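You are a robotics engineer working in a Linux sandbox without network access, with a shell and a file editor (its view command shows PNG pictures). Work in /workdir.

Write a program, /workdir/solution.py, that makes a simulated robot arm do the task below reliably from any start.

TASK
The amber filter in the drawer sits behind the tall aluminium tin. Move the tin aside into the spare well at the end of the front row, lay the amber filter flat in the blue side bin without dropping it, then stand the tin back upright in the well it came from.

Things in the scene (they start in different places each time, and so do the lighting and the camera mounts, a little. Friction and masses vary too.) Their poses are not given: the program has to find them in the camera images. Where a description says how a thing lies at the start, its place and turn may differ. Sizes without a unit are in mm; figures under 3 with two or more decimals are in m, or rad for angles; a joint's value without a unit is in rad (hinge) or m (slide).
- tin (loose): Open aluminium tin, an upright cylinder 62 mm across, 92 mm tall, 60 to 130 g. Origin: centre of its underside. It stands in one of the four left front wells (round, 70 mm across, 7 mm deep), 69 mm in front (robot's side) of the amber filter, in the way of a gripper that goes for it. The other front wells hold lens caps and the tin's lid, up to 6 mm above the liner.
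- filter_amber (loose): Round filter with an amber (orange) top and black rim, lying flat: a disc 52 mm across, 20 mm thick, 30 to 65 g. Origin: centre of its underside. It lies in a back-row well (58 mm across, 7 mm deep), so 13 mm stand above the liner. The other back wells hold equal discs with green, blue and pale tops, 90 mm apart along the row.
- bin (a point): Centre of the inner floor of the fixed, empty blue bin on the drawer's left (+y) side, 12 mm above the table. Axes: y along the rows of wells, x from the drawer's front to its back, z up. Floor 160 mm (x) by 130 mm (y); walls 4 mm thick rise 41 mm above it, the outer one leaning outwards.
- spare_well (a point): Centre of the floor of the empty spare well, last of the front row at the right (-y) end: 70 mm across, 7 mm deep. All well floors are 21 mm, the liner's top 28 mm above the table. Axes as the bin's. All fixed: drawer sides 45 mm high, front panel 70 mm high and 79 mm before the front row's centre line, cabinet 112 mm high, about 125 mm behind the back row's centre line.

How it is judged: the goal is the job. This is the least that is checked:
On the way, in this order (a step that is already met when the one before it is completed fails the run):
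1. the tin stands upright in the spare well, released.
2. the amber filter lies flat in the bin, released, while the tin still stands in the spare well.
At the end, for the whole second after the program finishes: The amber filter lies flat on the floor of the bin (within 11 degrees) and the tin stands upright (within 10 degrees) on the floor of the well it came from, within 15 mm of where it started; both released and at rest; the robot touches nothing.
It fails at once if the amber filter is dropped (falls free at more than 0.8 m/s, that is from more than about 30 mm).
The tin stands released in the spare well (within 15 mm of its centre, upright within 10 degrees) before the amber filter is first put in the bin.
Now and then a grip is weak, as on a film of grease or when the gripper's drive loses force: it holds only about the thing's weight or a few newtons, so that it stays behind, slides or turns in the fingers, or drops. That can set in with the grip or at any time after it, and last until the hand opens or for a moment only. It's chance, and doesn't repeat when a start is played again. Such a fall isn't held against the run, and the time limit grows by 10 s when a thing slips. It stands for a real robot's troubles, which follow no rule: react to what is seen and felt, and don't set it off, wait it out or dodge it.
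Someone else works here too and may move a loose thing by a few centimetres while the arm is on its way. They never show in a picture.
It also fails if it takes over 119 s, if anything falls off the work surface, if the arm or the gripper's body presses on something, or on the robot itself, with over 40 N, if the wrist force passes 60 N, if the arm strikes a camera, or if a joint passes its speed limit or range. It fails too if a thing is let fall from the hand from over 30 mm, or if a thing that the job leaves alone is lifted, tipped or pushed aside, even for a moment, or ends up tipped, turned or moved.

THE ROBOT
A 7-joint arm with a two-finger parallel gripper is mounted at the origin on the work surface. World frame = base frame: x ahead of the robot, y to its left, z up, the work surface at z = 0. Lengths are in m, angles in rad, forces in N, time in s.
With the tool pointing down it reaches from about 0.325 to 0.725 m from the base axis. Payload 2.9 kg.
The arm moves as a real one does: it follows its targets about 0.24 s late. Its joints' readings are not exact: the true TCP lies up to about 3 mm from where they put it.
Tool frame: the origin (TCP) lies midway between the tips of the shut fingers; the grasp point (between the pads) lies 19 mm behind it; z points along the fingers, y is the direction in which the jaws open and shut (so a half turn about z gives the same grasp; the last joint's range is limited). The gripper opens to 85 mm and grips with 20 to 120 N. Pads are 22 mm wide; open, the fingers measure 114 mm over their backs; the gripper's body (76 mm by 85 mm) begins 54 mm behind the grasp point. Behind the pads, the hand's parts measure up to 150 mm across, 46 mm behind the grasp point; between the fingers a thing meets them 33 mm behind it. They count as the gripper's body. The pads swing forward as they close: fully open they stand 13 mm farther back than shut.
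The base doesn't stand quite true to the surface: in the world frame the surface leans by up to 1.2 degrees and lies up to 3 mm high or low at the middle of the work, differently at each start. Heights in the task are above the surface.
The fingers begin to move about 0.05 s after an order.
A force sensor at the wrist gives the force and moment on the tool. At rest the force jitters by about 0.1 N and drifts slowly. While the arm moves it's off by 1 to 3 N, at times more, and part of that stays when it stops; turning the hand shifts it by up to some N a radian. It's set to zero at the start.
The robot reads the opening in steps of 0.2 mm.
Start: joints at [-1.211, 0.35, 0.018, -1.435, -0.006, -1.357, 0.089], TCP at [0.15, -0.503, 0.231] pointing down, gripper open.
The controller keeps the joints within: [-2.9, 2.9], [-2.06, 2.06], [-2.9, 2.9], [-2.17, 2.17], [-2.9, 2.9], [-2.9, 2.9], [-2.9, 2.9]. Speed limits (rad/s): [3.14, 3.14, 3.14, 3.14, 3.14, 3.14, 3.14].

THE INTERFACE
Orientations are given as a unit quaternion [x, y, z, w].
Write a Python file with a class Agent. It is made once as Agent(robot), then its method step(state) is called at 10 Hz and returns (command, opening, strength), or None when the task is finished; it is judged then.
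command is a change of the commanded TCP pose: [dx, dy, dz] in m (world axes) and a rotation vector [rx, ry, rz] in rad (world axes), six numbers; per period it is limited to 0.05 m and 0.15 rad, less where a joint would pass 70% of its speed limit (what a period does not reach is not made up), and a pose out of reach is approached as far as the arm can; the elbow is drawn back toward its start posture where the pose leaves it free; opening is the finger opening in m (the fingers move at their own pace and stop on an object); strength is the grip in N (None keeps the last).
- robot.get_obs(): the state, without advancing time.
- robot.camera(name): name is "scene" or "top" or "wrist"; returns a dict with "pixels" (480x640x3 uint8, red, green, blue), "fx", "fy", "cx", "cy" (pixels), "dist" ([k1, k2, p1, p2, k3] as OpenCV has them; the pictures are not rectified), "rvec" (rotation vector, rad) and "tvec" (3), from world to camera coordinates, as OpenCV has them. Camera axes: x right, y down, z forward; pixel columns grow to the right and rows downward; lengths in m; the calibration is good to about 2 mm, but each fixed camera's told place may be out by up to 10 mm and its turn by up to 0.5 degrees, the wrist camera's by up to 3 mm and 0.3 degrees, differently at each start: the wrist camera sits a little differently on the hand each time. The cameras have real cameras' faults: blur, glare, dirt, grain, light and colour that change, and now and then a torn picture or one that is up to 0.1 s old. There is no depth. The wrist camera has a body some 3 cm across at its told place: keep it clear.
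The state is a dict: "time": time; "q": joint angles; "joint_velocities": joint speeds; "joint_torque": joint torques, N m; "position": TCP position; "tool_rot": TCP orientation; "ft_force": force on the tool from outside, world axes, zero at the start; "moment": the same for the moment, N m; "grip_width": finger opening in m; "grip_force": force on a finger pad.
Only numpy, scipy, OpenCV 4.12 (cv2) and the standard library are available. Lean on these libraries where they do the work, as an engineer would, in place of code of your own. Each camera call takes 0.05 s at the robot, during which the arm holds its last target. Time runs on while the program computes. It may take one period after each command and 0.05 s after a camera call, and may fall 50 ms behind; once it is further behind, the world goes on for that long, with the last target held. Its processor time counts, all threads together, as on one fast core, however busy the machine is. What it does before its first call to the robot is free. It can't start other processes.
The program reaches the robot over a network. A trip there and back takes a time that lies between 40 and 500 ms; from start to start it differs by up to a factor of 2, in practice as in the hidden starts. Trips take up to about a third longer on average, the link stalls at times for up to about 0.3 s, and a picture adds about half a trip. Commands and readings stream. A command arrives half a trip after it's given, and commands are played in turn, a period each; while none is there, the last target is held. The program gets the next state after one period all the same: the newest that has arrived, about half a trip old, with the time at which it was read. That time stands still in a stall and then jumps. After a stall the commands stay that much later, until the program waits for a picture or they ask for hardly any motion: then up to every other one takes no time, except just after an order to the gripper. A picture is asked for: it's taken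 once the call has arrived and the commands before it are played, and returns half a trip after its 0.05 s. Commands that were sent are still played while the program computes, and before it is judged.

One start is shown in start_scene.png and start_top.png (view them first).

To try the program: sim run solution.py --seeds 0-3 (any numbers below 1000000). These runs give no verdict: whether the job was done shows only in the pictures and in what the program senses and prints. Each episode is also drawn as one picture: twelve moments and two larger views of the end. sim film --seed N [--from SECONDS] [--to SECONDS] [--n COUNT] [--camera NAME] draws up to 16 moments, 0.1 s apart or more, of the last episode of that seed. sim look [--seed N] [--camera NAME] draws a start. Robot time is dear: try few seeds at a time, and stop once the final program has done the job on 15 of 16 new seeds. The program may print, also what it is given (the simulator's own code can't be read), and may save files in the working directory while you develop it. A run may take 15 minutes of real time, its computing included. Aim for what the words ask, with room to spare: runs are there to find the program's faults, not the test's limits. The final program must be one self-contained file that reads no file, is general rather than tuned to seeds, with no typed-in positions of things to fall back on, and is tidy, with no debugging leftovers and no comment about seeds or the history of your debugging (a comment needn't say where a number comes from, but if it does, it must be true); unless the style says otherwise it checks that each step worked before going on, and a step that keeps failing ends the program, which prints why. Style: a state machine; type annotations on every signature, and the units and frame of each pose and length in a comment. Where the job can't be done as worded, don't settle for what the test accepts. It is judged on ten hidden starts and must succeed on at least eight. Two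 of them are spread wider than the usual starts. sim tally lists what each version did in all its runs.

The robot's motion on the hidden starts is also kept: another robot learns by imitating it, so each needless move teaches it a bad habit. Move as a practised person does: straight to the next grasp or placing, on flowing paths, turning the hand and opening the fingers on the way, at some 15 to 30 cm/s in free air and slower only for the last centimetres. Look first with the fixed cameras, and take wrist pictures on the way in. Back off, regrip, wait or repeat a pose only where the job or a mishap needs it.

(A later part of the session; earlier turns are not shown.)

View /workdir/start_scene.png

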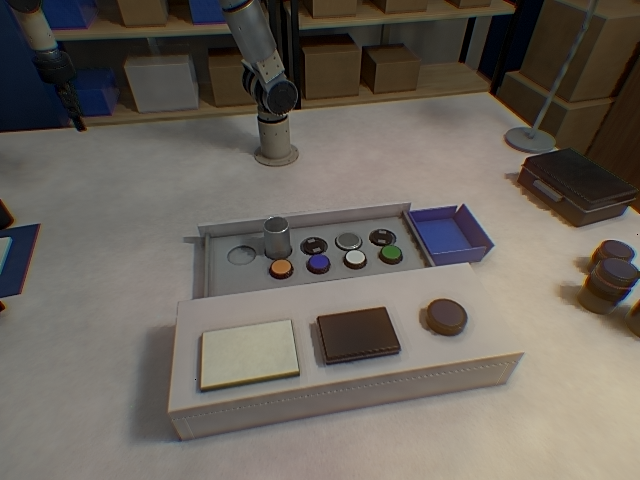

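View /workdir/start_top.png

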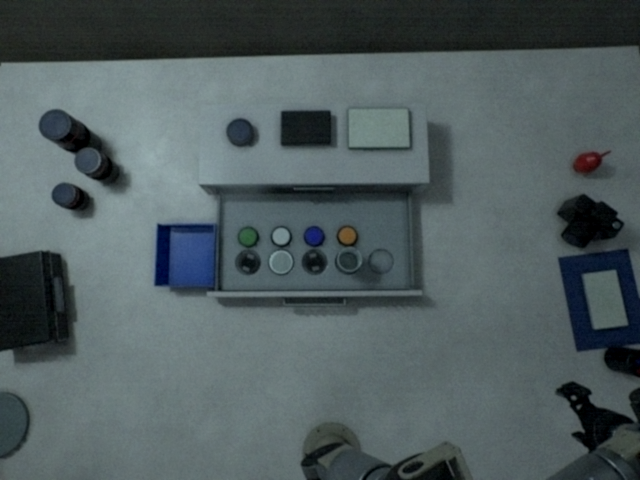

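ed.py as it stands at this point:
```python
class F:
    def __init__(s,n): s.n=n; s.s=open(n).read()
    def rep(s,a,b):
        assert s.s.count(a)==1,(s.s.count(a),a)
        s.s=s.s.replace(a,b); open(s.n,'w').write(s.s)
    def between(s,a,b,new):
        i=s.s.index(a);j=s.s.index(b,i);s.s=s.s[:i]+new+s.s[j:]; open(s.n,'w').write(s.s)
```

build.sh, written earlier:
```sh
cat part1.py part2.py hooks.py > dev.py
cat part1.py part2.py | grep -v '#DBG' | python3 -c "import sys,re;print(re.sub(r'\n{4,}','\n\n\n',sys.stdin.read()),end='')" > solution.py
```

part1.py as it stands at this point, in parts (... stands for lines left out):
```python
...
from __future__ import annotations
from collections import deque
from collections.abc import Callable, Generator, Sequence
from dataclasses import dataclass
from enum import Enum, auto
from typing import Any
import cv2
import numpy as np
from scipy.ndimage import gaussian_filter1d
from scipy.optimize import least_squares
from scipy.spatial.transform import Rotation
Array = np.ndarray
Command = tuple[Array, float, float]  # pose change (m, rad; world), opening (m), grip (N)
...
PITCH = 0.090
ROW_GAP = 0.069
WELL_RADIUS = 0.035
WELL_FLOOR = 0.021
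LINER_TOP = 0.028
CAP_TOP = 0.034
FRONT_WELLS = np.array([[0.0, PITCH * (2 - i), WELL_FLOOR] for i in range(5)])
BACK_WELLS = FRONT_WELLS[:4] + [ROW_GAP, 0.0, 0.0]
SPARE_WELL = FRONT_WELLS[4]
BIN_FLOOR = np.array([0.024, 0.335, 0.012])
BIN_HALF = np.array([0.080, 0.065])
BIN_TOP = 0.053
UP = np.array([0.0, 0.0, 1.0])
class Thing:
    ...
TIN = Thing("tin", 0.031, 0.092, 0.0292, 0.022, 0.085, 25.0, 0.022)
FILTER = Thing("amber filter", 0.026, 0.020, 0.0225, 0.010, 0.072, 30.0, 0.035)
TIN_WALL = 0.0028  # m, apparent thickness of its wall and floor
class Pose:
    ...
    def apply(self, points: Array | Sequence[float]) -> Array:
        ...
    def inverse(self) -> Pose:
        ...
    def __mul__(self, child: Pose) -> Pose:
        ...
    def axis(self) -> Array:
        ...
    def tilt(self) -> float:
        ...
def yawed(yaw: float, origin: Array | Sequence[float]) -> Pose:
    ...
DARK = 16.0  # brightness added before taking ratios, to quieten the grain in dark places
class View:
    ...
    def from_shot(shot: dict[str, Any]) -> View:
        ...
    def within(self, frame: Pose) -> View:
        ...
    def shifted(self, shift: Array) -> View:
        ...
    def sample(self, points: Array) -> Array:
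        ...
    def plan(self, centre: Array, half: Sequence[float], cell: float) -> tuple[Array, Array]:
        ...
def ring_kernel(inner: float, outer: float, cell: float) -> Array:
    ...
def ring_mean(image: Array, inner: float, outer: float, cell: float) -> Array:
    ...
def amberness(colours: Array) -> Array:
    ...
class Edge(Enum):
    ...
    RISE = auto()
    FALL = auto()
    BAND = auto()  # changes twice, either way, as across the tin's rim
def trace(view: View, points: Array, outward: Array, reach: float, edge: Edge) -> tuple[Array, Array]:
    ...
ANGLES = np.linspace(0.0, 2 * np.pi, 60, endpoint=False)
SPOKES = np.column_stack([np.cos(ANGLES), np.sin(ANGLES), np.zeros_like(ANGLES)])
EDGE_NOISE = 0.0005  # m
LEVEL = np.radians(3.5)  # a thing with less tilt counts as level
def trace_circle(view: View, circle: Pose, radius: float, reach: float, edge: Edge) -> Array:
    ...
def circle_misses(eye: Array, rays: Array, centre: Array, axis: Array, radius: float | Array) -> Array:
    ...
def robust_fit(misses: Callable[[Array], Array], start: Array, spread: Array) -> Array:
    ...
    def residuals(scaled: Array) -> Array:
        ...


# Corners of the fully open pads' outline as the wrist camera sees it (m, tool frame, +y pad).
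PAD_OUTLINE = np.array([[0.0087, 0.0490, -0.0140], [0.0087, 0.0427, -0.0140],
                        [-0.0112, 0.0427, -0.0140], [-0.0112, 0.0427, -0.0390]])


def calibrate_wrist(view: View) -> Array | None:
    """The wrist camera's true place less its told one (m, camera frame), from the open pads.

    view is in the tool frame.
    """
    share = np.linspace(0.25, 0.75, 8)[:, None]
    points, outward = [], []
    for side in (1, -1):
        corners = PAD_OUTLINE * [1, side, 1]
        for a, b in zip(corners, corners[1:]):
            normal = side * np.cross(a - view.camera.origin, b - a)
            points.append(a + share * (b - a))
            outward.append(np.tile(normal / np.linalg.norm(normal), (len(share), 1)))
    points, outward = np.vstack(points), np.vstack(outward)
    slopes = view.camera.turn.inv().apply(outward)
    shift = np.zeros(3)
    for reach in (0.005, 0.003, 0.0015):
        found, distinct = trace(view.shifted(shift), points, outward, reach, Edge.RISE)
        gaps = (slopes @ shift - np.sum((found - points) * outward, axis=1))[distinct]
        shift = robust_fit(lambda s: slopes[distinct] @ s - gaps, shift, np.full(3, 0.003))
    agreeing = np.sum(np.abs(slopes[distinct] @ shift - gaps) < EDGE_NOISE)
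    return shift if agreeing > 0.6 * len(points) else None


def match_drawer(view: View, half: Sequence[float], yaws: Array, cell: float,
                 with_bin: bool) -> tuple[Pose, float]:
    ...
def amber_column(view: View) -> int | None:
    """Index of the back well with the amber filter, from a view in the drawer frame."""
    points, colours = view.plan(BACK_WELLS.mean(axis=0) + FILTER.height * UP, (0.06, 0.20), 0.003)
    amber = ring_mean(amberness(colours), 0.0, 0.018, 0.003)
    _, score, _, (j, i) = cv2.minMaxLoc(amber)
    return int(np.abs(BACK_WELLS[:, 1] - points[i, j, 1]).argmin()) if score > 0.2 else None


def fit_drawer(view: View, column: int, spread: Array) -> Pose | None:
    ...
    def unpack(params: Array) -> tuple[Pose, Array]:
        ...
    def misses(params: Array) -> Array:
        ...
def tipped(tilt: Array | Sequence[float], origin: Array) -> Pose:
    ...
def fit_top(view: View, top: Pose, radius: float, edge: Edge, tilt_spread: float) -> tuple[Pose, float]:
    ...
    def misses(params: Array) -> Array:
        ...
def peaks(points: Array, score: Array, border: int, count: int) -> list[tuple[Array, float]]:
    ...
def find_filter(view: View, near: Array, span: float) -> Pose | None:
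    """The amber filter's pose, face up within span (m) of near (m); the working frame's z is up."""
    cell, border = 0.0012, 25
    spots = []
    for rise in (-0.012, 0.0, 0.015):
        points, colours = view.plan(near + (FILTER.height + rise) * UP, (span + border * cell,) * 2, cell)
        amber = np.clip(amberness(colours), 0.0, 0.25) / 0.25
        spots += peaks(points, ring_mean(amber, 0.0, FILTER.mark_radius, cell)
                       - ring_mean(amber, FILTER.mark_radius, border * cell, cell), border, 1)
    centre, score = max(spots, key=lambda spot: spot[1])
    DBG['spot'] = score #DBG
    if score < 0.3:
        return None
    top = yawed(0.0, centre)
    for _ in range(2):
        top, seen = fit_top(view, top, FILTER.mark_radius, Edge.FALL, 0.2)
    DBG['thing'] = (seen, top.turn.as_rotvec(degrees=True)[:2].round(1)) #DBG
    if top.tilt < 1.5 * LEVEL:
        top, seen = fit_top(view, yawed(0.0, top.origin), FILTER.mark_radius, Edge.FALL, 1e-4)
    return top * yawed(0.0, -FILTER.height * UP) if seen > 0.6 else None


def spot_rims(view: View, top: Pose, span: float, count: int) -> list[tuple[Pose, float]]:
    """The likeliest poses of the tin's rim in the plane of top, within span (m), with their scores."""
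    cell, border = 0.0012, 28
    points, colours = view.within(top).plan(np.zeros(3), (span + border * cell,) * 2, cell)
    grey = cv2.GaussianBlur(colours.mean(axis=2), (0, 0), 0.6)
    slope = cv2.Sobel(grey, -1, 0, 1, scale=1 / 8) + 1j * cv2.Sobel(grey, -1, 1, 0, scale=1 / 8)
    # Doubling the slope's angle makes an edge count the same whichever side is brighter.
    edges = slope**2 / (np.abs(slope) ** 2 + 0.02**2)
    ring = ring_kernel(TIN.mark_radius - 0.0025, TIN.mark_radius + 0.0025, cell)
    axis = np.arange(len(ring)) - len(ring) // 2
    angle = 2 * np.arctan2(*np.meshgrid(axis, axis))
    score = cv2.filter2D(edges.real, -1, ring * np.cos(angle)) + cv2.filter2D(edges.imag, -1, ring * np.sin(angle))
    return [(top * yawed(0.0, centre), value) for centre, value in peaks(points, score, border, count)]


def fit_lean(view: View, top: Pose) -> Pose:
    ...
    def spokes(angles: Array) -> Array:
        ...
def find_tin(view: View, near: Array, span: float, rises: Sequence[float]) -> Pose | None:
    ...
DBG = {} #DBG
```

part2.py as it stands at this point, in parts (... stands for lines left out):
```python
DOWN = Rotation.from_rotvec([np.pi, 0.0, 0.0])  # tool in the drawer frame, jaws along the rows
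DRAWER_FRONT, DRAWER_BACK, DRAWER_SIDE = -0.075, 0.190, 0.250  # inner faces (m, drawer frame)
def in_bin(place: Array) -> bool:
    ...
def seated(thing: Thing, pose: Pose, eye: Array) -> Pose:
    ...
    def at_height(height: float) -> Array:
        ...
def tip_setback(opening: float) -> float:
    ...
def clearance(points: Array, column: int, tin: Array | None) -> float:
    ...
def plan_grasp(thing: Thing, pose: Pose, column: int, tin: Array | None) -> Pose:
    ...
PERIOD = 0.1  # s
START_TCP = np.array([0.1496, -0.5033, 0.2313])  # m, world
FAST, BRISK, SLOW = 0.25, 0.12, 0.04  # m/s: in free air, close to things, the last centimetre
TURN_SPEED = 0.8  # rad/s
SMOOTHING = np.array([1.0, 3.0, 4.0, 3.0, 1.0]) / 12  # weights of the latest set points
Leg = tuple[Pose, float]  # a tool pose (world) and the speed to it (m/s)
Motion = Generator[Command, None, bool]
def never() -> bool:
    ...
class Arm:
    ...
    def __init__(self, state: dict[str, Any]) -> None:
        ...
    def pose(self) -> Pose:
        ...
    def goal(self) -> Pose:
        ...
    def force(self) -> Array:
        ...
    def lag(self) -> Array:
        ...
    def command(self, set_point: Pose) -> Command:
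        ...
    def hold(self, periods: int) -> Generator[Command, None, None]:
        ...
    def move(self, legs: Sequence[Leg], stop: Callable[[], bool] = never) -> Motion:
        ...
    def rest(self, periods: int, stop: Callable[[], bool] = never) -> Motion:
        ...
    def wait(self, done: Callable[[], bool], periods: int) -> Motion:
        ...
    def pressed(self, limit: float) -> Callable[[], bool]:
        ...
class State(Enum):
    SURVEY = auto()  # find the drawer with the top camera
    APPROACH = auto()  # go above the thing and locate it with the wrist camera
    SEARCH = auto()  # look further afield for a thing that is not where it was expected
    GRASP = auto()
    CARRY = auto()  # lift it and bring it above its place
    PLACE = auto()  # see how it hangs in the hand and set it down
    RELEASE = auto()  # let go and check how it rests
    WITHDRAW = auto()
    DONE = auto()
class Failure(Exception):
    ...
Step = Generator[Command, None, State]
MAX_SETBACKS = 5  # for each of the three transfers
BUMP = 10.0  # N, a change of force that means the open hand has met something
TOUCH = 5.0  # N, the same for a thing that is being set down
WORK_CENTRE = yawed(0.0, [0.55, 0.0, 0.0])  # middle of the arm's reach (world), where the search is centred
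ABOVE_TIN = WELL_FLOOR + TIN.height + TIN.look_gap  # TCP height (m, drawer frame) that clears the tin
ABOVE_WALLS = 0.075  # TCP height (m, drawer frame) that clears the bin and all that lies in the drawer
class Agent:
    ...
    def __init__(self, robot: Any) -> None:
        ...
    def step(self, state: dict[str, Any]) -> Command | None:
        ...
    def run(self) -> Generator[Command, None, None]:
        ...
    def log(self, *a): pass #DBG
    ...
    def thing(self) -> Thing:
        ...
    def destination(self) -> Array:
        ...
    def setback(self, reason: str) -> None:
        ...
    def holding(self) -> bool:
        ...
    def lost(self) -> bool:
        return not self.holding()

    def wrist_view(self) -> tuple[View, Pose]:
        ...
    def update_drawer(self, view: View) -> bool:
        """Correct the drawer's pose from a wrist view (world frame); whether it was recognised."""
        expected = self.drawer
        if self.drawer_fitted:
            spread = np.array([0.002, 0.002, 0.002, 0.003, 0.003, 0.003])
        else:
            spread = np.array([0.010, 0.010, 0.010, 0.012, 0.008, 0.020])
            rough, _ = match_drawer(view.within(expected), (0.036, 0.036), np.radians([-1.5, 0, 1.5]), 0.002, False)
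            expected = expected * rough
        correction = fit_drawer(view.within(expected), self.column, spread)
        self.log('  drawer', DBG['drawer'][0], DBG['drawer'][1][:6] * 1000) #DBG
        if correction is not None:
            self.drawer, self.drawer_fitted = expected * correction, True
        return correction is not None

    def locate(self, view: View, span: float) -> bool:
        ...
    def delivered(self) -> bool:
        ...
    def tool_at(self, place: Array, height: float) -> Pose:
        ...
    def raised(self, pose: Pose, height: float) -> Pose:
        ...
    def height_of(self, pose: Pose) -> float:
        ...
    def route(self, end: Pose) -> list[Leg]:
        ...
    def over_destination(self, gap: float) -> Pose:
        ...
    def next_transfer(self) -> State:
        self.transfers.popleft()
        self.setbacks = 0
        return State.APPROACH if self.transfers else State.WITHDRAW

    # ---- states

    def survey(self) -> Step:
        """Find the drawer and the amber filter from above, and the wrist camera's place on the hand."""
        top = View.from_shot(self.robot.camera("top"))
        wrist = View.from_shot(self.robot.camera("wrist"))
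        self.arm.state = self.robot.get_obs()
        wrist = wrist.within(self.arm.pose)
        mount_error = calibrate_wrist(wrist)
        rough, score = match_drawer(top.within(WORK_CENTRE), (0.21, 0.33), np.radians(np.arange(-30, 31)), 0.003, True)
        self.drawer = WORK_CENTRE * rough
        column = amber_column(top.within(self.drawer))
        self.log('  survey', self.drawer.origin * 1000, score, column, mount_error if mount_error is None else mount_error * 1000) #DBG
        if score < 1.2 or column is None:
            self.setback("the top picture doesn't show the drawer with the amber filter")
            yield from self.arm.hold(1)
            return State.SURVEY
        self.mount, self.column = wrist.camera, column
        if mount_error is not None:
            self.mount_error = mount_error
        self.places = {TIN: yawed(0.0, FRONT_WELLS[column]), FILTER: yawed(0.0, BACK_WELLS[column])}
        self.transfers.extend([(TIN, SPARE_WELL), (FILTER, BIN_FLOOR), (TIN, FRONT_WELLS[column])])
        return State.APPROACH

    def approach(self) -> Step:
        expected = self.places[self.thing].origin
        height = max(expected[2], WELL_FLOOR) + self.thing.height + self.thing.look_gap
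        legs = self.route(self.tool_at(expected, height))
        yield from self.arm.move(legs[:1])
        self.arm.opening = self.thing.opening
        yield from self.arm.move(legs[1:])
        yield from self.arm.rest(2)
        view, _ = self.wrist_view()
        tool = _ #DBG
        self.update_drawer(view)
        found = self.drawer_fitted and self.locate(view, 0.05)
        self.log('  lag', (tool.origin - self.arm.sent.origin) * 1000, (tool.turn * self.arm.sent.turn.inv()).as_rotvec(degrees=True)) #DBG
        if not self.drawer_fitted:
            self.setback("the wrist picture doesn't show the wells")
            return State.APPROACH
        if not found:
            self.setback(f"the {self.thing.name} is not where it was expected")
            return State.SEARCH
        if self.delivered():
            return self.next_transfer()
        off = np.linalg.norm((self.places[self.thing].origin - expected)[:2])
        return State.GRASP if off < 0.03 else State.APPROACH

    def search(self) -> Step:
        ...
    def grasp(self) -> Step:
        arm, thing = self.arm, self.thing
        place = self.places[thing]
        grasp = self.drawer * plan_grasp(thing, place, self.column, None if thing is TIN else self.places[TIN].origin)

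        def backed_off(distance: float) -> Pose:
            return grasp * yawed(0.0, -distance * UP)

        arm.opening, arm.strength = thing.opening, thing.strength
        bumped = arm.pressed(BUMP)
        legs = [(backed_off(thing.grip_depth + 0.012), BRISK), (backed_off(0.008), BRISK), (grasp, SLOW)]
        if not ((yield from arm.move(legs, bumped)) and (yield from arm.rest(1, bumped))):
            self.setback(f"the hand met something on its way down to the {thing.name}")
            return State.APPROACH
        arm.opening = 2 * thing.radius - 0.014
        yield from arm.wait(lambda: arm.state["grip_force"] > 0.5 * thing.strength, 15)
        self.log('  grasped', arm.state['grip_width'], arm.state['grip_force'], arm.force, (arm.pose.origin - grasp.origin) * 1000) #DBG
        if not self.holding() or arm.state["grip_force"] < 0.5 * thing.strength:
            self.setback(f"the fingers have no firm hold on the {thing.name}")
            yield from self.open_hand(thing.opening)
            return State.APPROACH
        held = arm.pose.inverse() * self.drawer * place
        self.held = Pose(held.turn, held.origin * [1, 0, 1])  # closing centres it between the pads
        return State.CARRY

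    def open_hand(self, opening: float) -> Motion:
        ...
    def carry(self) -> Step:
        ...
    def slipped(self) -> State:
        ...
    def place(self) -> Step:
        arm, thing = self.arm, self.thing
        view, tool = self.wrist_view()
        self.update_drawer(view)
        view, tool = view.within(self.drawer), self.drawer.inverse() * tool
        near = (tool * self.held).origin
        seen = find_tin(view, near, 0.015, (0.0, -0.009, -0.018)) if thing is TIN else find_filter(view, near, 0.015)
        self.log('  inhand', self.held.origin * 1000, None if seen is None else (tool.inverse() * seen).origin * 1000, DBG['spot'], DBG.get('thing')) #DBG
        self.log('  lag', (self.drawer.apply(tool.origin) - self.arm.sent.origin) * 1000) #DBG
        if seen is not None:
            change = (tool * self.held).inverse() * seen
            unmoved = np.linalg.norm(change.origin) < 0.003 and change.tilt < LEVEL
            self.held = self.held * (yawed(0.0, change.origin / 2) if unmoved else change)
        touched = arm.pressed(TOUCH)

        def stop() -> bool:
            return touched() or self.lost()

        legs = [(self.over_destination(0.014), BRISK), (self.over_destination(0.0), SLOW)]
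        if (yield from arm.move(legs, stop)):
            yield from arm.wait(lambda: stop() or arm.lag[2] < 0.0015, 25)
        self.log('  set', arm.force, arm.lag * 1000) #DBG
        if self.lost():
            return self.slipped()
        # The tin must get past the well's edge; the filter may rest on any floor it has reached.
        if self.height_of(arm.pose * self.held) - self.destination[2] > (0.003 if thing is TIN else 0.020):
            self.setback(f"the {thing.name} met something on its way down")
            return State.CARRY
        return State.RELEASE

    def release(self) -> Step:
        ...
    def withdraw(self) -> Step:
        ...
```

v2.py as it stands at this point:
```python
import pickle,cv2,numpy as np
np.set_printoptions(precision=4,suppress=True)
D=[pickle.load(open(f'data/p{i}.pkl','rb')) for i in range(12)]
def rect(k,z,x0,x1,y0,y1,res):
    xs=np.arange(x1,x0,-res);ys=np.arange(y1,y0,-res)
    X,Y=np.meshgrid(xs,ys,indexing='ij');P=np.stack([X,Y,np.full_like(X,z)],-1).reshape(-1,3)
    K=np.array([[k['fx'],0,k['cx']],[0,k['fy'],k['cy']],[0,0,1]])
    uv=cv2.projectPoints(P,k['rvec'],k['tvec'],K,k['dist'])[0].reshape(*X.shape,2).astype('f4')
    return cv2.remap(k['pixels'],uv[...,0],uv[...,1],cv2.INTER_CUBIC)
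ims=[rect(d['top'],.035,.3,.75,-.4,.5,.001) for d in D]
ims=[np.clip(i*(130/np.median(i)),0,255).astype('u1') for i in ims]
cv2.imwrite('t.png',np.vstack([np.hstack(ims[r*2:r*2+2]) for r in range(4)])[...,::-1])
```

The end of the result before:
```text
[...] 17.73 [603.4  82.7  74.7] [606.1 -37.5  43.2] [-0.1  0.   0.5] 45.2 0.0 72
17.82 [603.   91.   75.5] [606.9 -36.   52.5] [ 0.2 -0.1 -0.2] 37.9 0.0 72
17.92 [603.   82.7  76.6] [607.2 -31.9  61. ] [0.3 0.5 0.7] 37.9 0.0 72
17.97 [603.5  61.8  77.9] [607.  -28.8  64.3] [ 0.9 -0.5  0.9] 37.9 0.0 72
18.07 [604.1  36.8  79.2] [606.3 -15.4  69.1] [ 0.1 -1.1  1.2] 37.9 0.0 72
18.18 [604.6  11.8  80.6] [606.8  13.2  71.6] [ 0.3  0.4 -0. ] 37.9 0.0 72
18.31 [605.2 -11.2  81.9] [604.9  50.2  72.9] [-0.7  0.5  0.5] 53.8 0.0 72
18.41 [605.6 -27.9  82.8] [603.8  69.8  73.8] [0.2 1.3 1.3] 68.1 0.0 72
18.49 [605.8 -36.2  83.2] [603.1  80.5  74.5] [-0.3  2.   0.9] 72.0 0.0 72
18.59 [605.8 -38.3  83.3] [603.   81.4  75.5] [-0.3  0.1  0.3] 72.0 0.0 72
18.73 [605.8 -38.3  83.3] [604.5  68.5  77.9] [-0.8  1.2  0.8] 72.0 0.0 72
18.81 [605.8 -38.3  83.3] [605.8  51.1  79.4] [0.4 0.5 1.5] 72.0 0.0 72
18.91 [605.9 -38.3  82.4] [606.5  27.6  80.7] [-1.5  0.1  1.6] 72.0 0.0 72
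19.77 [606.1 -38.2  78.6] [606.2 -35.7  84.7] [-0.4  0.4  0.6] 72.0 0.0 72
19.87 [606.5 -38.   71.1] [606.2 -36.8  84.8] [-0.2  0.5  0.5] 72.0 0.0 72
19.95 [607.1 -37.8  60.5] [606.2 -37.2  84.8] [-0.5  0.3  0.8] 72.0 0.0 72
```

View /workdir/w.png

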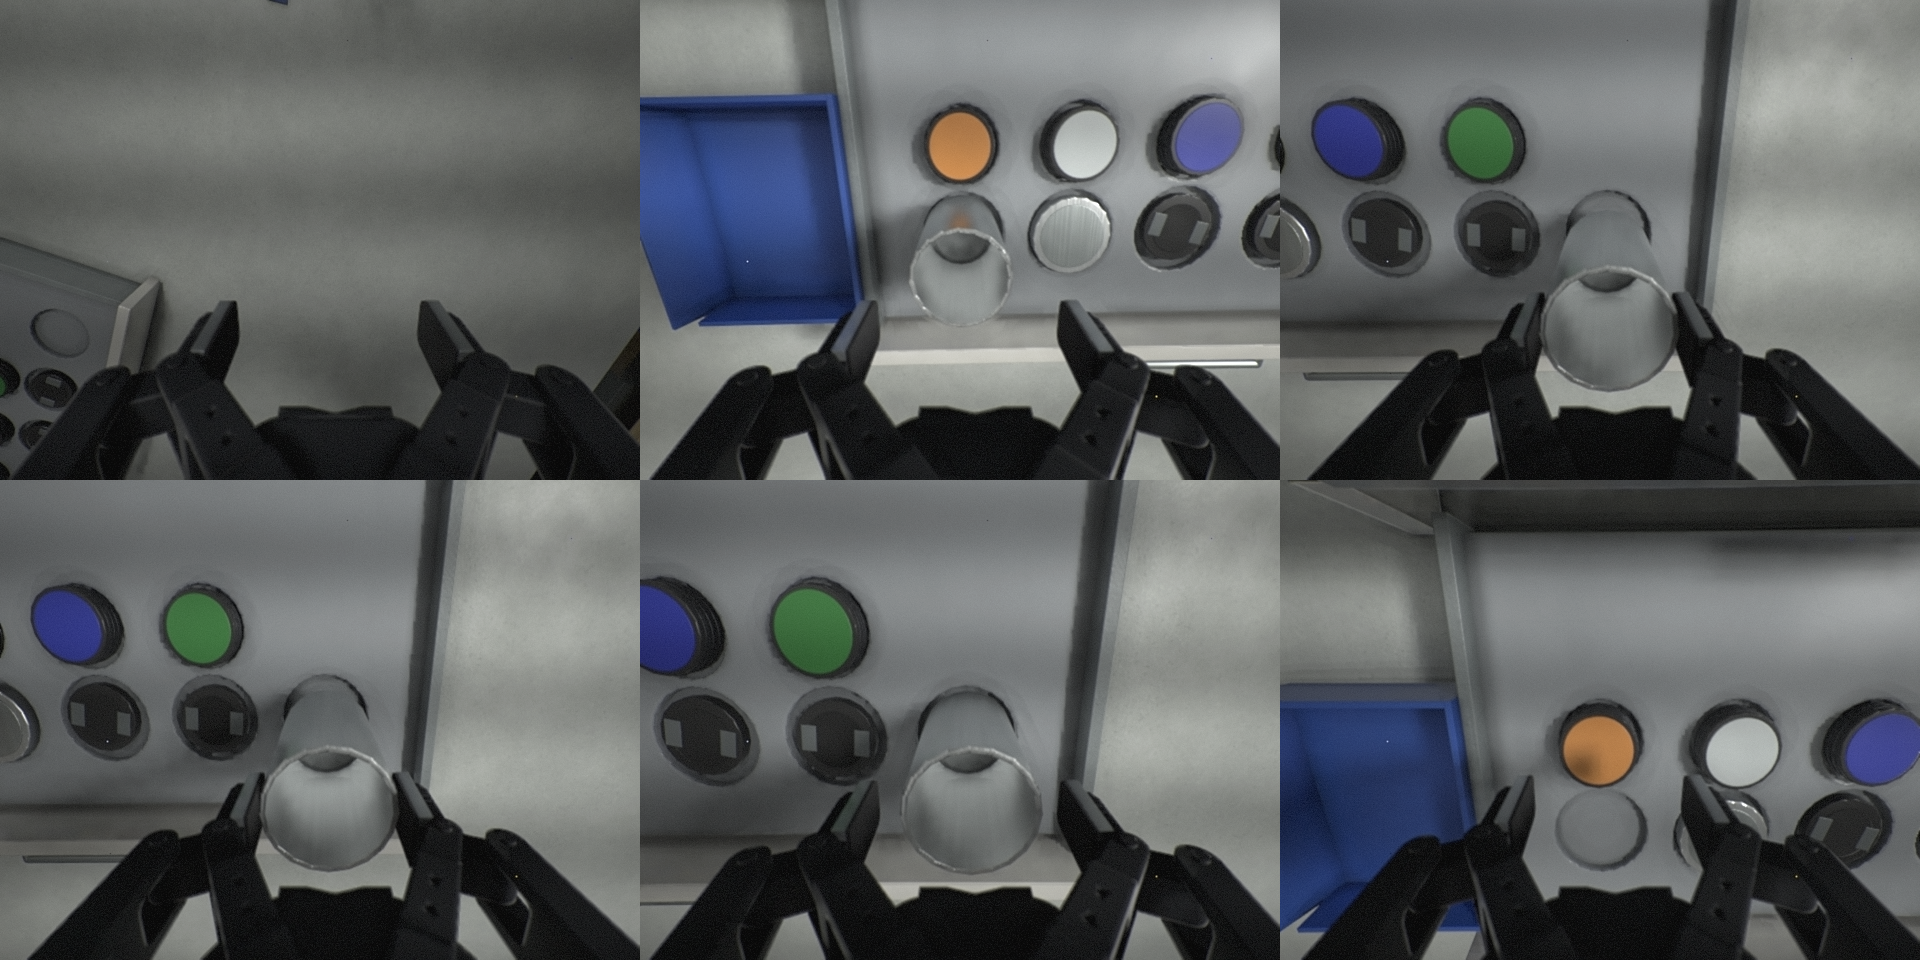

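```bash
cd /workdir; python3 - <<'E'
import pickle,cv2,numpy as np
A=[]
for r in ('r0568','r2698','r3543','r3575'):
    tr,pics=pickle.load(open(f'/workdir/data/{r}.pkl','rb'));A.append(cv2.resize(pics[7 if r=='r0568' else 6][1]['pixels'][220:400,230:430],None,fx=3,fy=3))
cv2.imwrite('/workdir/w.png',np.hstack(A)[...,::-1])
E
grep -E "inhand" l1.txt | cut -c1-150 | grep -v " 6[0-9]\.[0-9]* *\]"; grep " set " l1.txt | cut -c1-70
```

View /workdir/w.png

```text
    19.1   inhand [-0.09 -0.    7.22] [0.64 0.02 5.75] 0.8857 (1.0, array([0.2, 0.9]))
    17.9   inhand [-1.11 -0.    7.07] [-0.16  0.04  7.45] 0.8734 (1.0, array([-0.1,  0.2]))
    25.0   inhand [-0.3   0.    7.29] [0.61 0.05 6.37] 0.8489 (1.0, array([ 0.2, -0. ]))
    20.0   inhand [-0.2  0.   7.2] [0.36 0.2  6.58] 0.8772 (1.0, array([0.2, 0.8]))
    19.4   inhand [-0.15  0.    7.21] [ 0.29 -0.05  6.27] 0.8639 (1.0, array([0.2, 1.2]))
    20.1   inhand [-1.16 -0.    7.11] [-0.48 -0.03  9.2 ] 0.8404 (1.0, array([0.1, 1.5]))
    19.5   inhand [-0.2  -0.    7.11] [0.36 0.12 6.39] 0.8577 (1.0, array([-0.1,  0.4]))
    22.8   inhand [-0.25  0.    6.99] [ 6.7  -1.61 -1.76] 0.862 (0.6166666666666667, array([10.2,  1.8]))
    11.6   set [-0.25 -0.41 -0.66] [-0.09 -0.07  1.25]
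    20.8   set [-0.7  -0.97 -0.67] [ 0.16 -0.27  0.77]
    31.8   set [-0.67 -0.79 -0.77] [-0.04  0.03  0.87]
    9.9   set [-1.37 -0.08 -1.02] [-0.08 -0.05  0.99]
    19.6   set [-1.06 -0.31  0.1 ] [-0.03  0.02  0.87]
    29.9   set [-1.25 -0.08 -0.96] [-0.05  0.04  0.87]
    11.1   set [-0.29  0.46 -0.63] [-0.03  0.07  0.8 ]
    26.8   set [-0.29  0.5   0.18] [-0.01 -0.    1.25]
    38.0   set [-0.3   0.22 -0.56] [-0.05 -0.16  0.99]
    12.0   set [ 1.63  0.4  -1.1 ] [-0.08  0.09  1.24]
    21.9   set [ 1.34  0.29 -0.15] [-0.03  0.05  0.7 ]
    32.9   set [ 1.6  -0.17 -1.26] [-0.03  0.07  1.17]
    11.6   set [-0.76 -0.07 -0.63] [-0.05 -0.01  1.08]
    21.0   set [-0.42  0.01 -0.2 ] [ 0.21 -0.2   1.18]
    32.2   set [-0.63  0.32 -0.45] [-0.04  0.08  0.93]
    11.6   set [ 0.13 -0.96 -0.82] [0.7  1.23 0.84]
    22.0   set [-1.48 -1.05  6.33] [ 0.59 -0.04  1.8 ]
    33.4   set [-0.43 -0.56 -0.72] [-0.07  0.04  1.36]
    11.4   set [ 0.36  0.14 -0.97] [0.03 0.27 1.26]
    21.2   set [0.59 0.02 0.04] [-0.03  0.04  1.47]
    32.2   set [ 0.16 -0.19 -0.89] [-0.05  0.06  1.4 ]
    11.5   set [-0.23  0.01  6.42] [-0.01 -0.07  3.31]
    14.7   set [-0.25  0.07  6.58] [ 0.11 -0.23  2.05]
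    24.2   set [-1.89  0.85 13.46] [ 0.69  0.43 10.56]
    35.9   set [ 0.12 -0.27  0.17] [-0.02  0.08  1.04]
```

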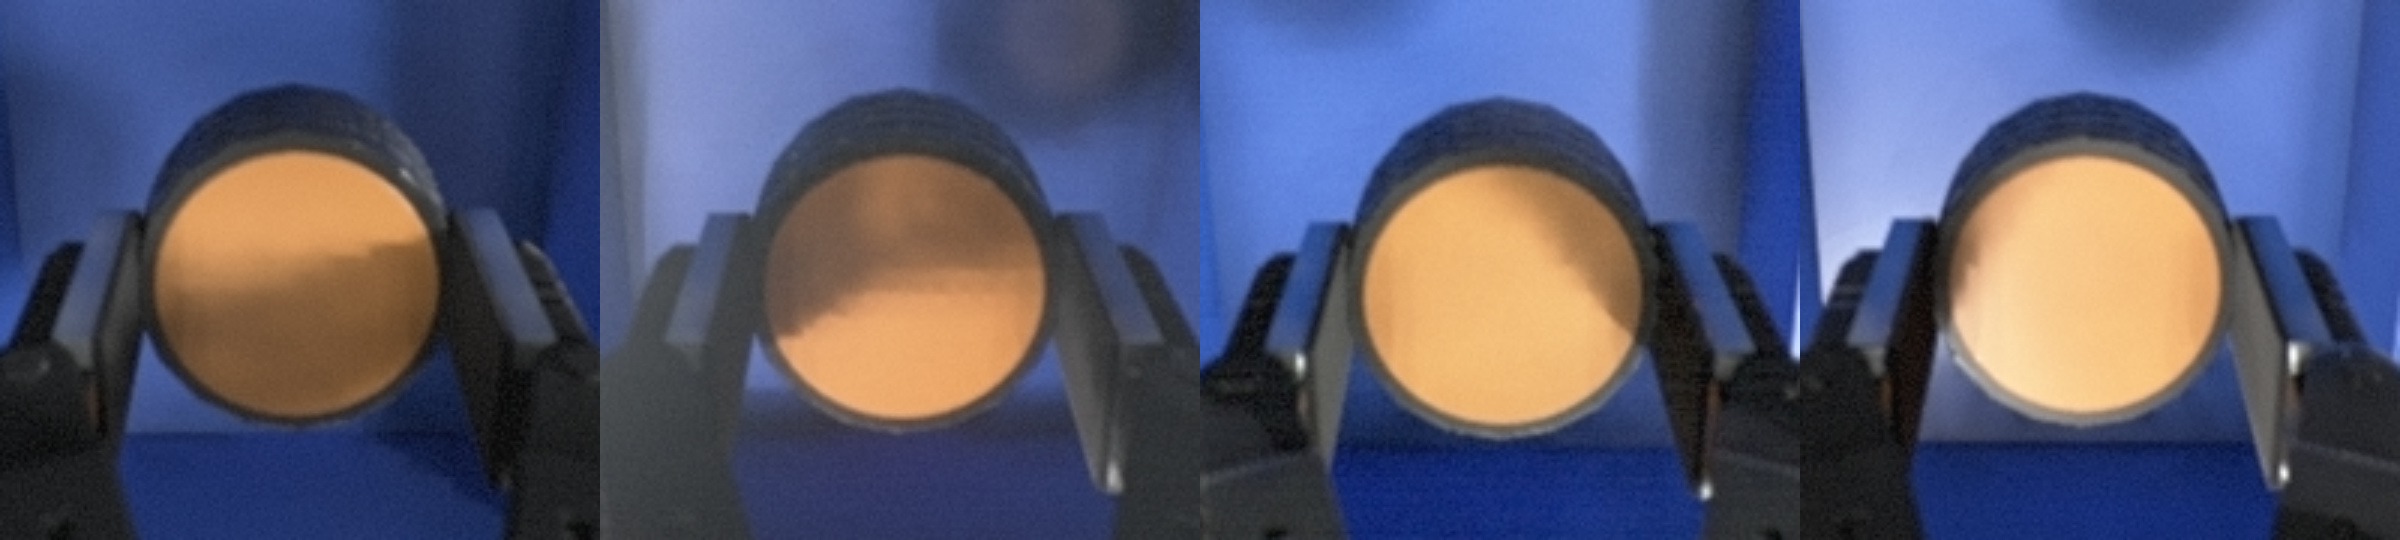

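```bash
cd /workdir; python3 - <<'E'
from ed import F
p=F('part1.py')
p.between("    centre, score = max(spots, key","def spot_rims",'''    for centre, score in sorted(spots, key=lambda spot: -spot[1]):
        DBG['spot'] = score #DBG
        if score < 0.3:
            break
        top = yawed(0.0, centre)
        for _ in range(2):
            top, seen = fit_top(view, top, FILTER.mark_radius, Edge.FALL, 0.2)
        DBG['thing'] = (seen, top.turn.as_rotvec(degrees=True)[:2].round(1)) #DBG
        if top.tilt < 1.5 * LEVEL:
            top, seen = fit_top(view, yawed(0.0, top.origin), FILTER.mark_radius, Edge.FALL, 1e-4)
        if seen > 0.75:
            return top * yawed(0.0, -FILTER.height * UP)
    return None


''')
p.rep("    return int(np.abs(BACK_WELLS[:, 1]","    DBG['amber'] = score #DBG\n    return int(np.abs(BACK_WELLS[:, 1]")
q=F('part2.py')
q.rep("(0.003 if thing is TIN","(0.0045 if thing is TIN")
q.rep("self.over_destination(0.0), SLOW","self.over_destination(0.0005), SLOW")
q.rep("[0.002, 0.002, 0.002, 0.003, 0.003, 0.003]","[0.002, 0.002, 0.002, 0.005, 0.003, 0.003]")
q.rep("""        return not self.holding()
""","""        \"\"\"Whether the fingers have closed on nothing.\"\"\"
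        return self.arm.state["grip_width"] < 2 * self.thing.radius - 0.009
""")
q.rep("0.5 * thing.strength, 15)","0.5 * thing.strength, 20)")
q.between("    def survey","    def approach",'''    def survey(self) -> Step:
        """Find the drawer and the amber filter with a fixed camera, and the wrist camera's place."""
        name = ("top", "scene")[self.setbacks % 2]
        view = View.from_shot(self.robot.camera(name))
        rough, score = match_drawer(view.within(WORK_CENTRE), (0.21, 0.33), np.radians(np.arange(-30, 31)), 0.003, True)
        self.drawer = WORK_CENTRE * rough
        column = amber_column(view.within(self.drawer))
        self.log('  survey', self.drawer.origin * 1000, score, column, DBG['amber']) #DBG
        if score < 1.4 or column is None:
            self.setback(f"the {name} picture doesn't show the drawer with the amber filter")
            yield from self.arm.hold(1)
            return State.SURVEY
        self.column = column
        self.places = {TIN: yawed(0.0, FRONT_WELLS[column]), FILTER: yawed(0.0, BACK_WELLS[column])}
        self.transfers.extend([(TIN, SPARE_WELL), (FILTER, BIN_FLOOR), (TIN, FRONT_WELLS[column])])
        wrist = self.wrist_view()[0].within(self.arm.pose)
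        self.mount, self.mount_error = wrist.camera, calibrate_wrist(wrist)
        self.log('  mount', self.mount.origin * 1000, self.mount_error * 1000) #DBG
        return State.APPROACH

''')
p.rep("def calibrate_wrist(view: View) -> Array | None:","def calibrate_wrist(view: View) -> Array:")
p.rep("    view is in the tool frame.\n","    view is in the tool frame. If the pads don't show clearly, the told place stands.\n")
p.rep("len(points) else None","len(points) else np.zeros(3)")
E
sh build.sh; cat > t6.py <<'E'
import pickle
from part1 import *
np.set_printoptions(precision=1,suppress=True,linewidth=170)
W=yawed(0,[.55,0,0])
for i in range(12):
    d=pickle.load(open(f'data/p{i}.pkl','rb'))
    for n in('top','scene'):
        v=View.from_shot(d[n]);p,s=match_drawer(v.within(W),(.21,.33),np.radians(np.arange(-30,31)),.003,True);p=W*p
        print(n,p.origin*1000,p.turn.as_rotvec(degrees=True)[2].round(),round(s,2),amber_column(v.within(p)),round(DBG['amber'],2),end=' | ')
    print()
tr,pics=pickle.load(open('data/r0568.pkl','rb'));n,k,t,rv,o,sh=pics[8];v=View.from_shot(pics[7][1]).shifted(sh).within(Pose(Rotation.from_rotvec(rv),o))
print(find_filter(v,BIN_FLOOR*[1,1,0]+[0,0,.065],.015).origin*1000,DBG)
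E
OMP_NUM_THREADS=1 python3 t6.py
cat > inject.py <<'E'

_B = Agent
class Agent(_B):
    """dev only: lets go once in each of the chosen carries, to exercise the recovery code"""
    def __init__(s, r):
        super().__init__(r); s.done = set(); s.cur = None; s.k = 0
    def log(s, *a):
        if isinstance(a[0], State): s.cur = a[0]; s.p0 = s.arm.sent.origin
        super().log(*a)
    def step(s, st):
        c = super().step(st)
        n = len(s.transfers)
        if c is not None and s.cur is State.CARRY and n in WHICH and n not in s.done and np.linalg.norm((s.arm.sent.origin - s.p0)[:2]) > WHICH[n]:
            s.done.add(n); s.k = 2; print('INJECT')
        if s.k and c is not None:
            s.k -= 1; c = (c[0], 2 * s.thing.radius + .006, c[2])
        return c
E
(cat dev.py; echo "WHICH={3:.09,2:.10,1:.13}"; cat inject.py) > dev2.py; sim run dev2.py --seeds 3-3
```

```text
top [475. -54.   0.] -8.0 2.14 1 0.52 | scene [457. -51.   0.] -8.0 2.87 1 0.66 | 
top [ 598. -120.    0.] -7.0 2.39 2 0.63 | scene [ 598. -123.    0.] -5.0 2.85 2 0.35 | 
top [514.   6.   0.] -7.0 2.71 2 0.72 | scene [508.   6.   0.] -4.0 2.62 2 0.75 | 
top [586.  30.   0.] 6.0 2.46 3 0.64 | scene [607.  15.   0.] 6.0 2.86 3 0.63 | 
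top [505. -48.   0.] 1.0 2.6 1 0.64 | scene [511. -45.   0.] 1.0 2.75 1 0.7 | 
top [ 598. -180.    0.] 0.0 2.52 2 0.74 | scene [ 607. -177.    0.] -3.0 2.88 2 0.6 | 
top [544.  54.   0.] -4.0 2.51 3 0.66 | scene [538.  60.   0.] -4.0 2.89 3 0.7 | 
top [595. -78.   0.] -4.0 2.34 0 0.61 | scene [604. -78.   0.] -4.0 2.9 0 0.67 | 
top [547. 111.   0.] 4.0 2.79 1 0.76 | scene [565. 111.   0.] 4.0 2.85 1 0.69 | 
top [ 607. -123.    0.] -5.0 2.4 1 0.63 | scene [ 616. -117.    0.] -4.0 2.69 1 0.6 | 
top [580. -12.   0.] 4.0 2.47 0 0.57 | scene [568.  -6.   0.] 1.0 2.89 0 0.58 | 
top [553.  -3.   0.] -6.0 1.9 1 0.41 | scene [568.  -9.   0.] -7.0 2.9 1 0.72 | 
[ 25.  333.   66.1] {'amber': 0.7248010635375977, 'spot': 0.8720088005065918, 'thing': (1.0, array([ 0.3, -0.2]))}
seed 3: ran (65.16 s, 3.17 s of it while the program computed)
  peaks (forces smoothed over 0.04 s; joint_speed as a share of its limit): {'wrist_N': 17.96, 'joint_speed': 0.24}
  printed:
    0.0 State.SURVEY
    0.0   survey [505. -48.   0.] 2.5967 1 0.6359
    1.1   mount [  80.27   -3.55 -143.1 ] [-0.8   0.42  1.36]
    1.1 State.APPROACH
    5.1   drawer [60 60 60 57 32 37 54 26] [  0.29  -0.72  -3.05  13.39 -15.2   -0.51]
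    5.1   locate [-0.87 -0.46 -0.86] 0.73 (0.95, array([0.7, 0.2]), array([-0.3, -0.3]))
    5.1   lag [-2.75 -2.84  0.91] [ 0.03 -0.06 -0.77]
    5.1 State.GRASP
    7.1   grasped 0.0621 28.9303 [ 0.78 -0.68  9.53] [-0.61  2.82  0.32]
    7.1 State.CARRY
    INJECT
    8.9 s: the tin slipped from the fingers.
    8.9 State.APPROACH
    11.1   drawer [60 60 60 57 21 25 56 56] [ 0.84 -0.14  0.7  -0.73 -1.58  0.46]
    11.1   locate None 0.36 (0.28, array([ 1.2, -8.1]), array([ 4.2, -1.1]))
    11.1   lag [ 0.52 -2.05 -0.07] [ 0.11  0.06 -0.22]
    11.1 s: the tin is not where it was expected.
    11.1 State.SEARCH
    13.0   locate [ 1.25 66.42 10.06] 0.7 (0.88, array([-8.2, -1.2]), array([-10.2,  -0.2]))
    13.0 State.APPROACH
    14.7   drawer [60 60 60 58 32 25 59 51] [-0.44  0.15 -0.3  -0.01 -1.51 -0.13]
    14.7   locate [ 1.41 -0.58 10.34] 0.66 (1.0, array([-9.3, -1. ]), array([-10.3,  -1. ]))
    14.7   lag [ 0.47 -0.1   2.78] [ 0.12 -0.07  0.03]
    14.7 State.GRASP
    16.8   grasped 0.0604 29.5106 [-1.25  0.5   6.21] [ 0.19 -0.32  0.7 ]
    16.8 State.CARRY
    18.8 State.PLACE
    19.6   drawer [ 0 60 60  0 26 42 57 32] [ 1.53 -0.5   1.5  -0.81 -0.6   0.13]
    19.6   inhand [-0.24 -0.   64.47] [-0.9   0.25 65.09] 0.7 (0.83, array([-1. ,  0.2]), array([-0.5,  0.2]))
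    19.6   lag [-0.95  0.42  1.18]
    21.3   set [-0.55 -0.09 -0.46] [-0.05  0.04  1.33]
    21.3 State.RELEASE
    22.4   locate [-2.15 -0.34 -0.73] 0.67 (0.9, array([-0.1,  0.1]), array([-0.6,  0.6]))
    22.4 State.APPROACH
    25.4   drawer [60 60 51 29 48 31 36  5] [-1.55  0.34 -1.    0.75 -1.88  0.31]
    25.4   locate [-0.35  0.33  0.84] 0.9516 (1.0, array([-0.2,  0.3]))
    25.4   lag [-1.44 -4.47  3.79] [ 0.04 -0.1  -0.34]
    25.4 State.GRASP
    27.2   grasped 0.0504 31.6651 [-0.73 -0.64  2.73] [ 0.22 -0.03  0.89]
    27.2 State.CARRY
    INJECT
    29.1 s: the amber filter slipped from the fingers.
    29.1 State.APPROACH
    30.9   drawer [54  0  0 33 37 27  0  0] [-0.91  0.11 -1.03  1.38  0.18 -1.03]
    30.9   locate None 0.0561 (1.0, array([-0.2,  0.3]))
    30.9   lag [-0.11  1.1  -1.33] [-0.4   0.17 -1.04]
    30.9 s: the amber filter is not where it was expected.
    30.9 State.SEARCH
    32.6   locate [ -9.68 -70.84  17.05] 0.8356 (1.0, array([ 10.8, -13.2]))
    32.6 State.APPROACH
    34.6   drawer [57 60  0 38 45 42 16  0] [ 0.38 -0.04  0.28 -4.32 -1.04  0.45]
    34.6   locate [-0.24 -1.23 16.28] 0.8281 (1.0, array([ 10.9, -13.1]))
    34.6   lag [0.43 2.74 5.63] [ 0.07 -0.05 -0.42]
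    34.6 State.GRASP
    36.5   grasped 0.0504 30.7222 [-1.26 -0.7   4.99] [ 0.38 -0.18  1.24]
    36.5 State.CARRY
    38.4 State.PLACE
    39.2   drawer [53  0  0 50  4  0  0  0] [-0.71  0.67 -0.39 -0.67 -0.06 -0.54]
    39.2   inhand [-0.68  0.    7.24] [-0.95  0.06  8.16] 0.8525 (0.7, array([ 3.9, -0.8]))
    39.2   lag [-0.71 -1.07  0.87]
    41.1   set [-0.49 -0.18  1.12] [-0.28  0.57  0.6 ]
    41.1 State.RELEASE
    42.1   locate [ 0.34  0.75 -7.95] 0.9568 (1.0, array([-0.4,  0.7]))
    42.1 State.APPROACH
    46.0   drawer [ 0 60 60  0 32 38 54 32] [ 3.2  -1.05  1.15  2.45 -0.43  0.53]
    46.0   locate [ 0.55 -0.67 -0.59] 0.68 (0.95, array([1.2, 0.7]), array([-0.3, -0.3]))
    46.0   lag [-0.58  4.18  1.69] [-0.06 -0.14 -0.29]
    46.0 State.GRASP
    47.9   grasped 0.0604 29.2434 [ 1.22 -1.06  0.24] [ 0.21 -0.25  0.86]
    47.9 State.CARRY
    INJECT
    49.9 s: the tin slipped from the fingers.
    49.9 State.APPROACH
    51.7   drawer [60 49 60 60 46 11 55 56] [-1.18  0.4  -1.04  0.99 -0.13  0.16]
    51.7   locate None 0.24 (0.95, array([1.2, 0.7]), array([-0.3, -0.3]))
    51.7   lag [-1.13  5.88  2.81] [-0.22 -0.29 -0.95]
    51.7 s: the tin is not where it was expected.
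    51.7 State.SEARCH
    53.4   locate None 0.45 (0.5, array([-10. ,   0.3]), array([-12. ,   7.8]))
    55.5   locate None 0.4 (0.28, array([-4.2,  6.2]), array([-0.2,  3.7]))
    58.9   locate None 0.42 (0.4, array([4.9, 8.6]), array([-3.1,  9.6]))
    63.2   locate None 0.35 (0.18, array([ 3. , -6.3]), array([7.9, 4.7]))
    Gave up in SEARCH: the tin is nowhere to be seen with its top up.
    r1315
seed 3 drawn, picture: /workdir/pics/film_32_3.png
1 run
```

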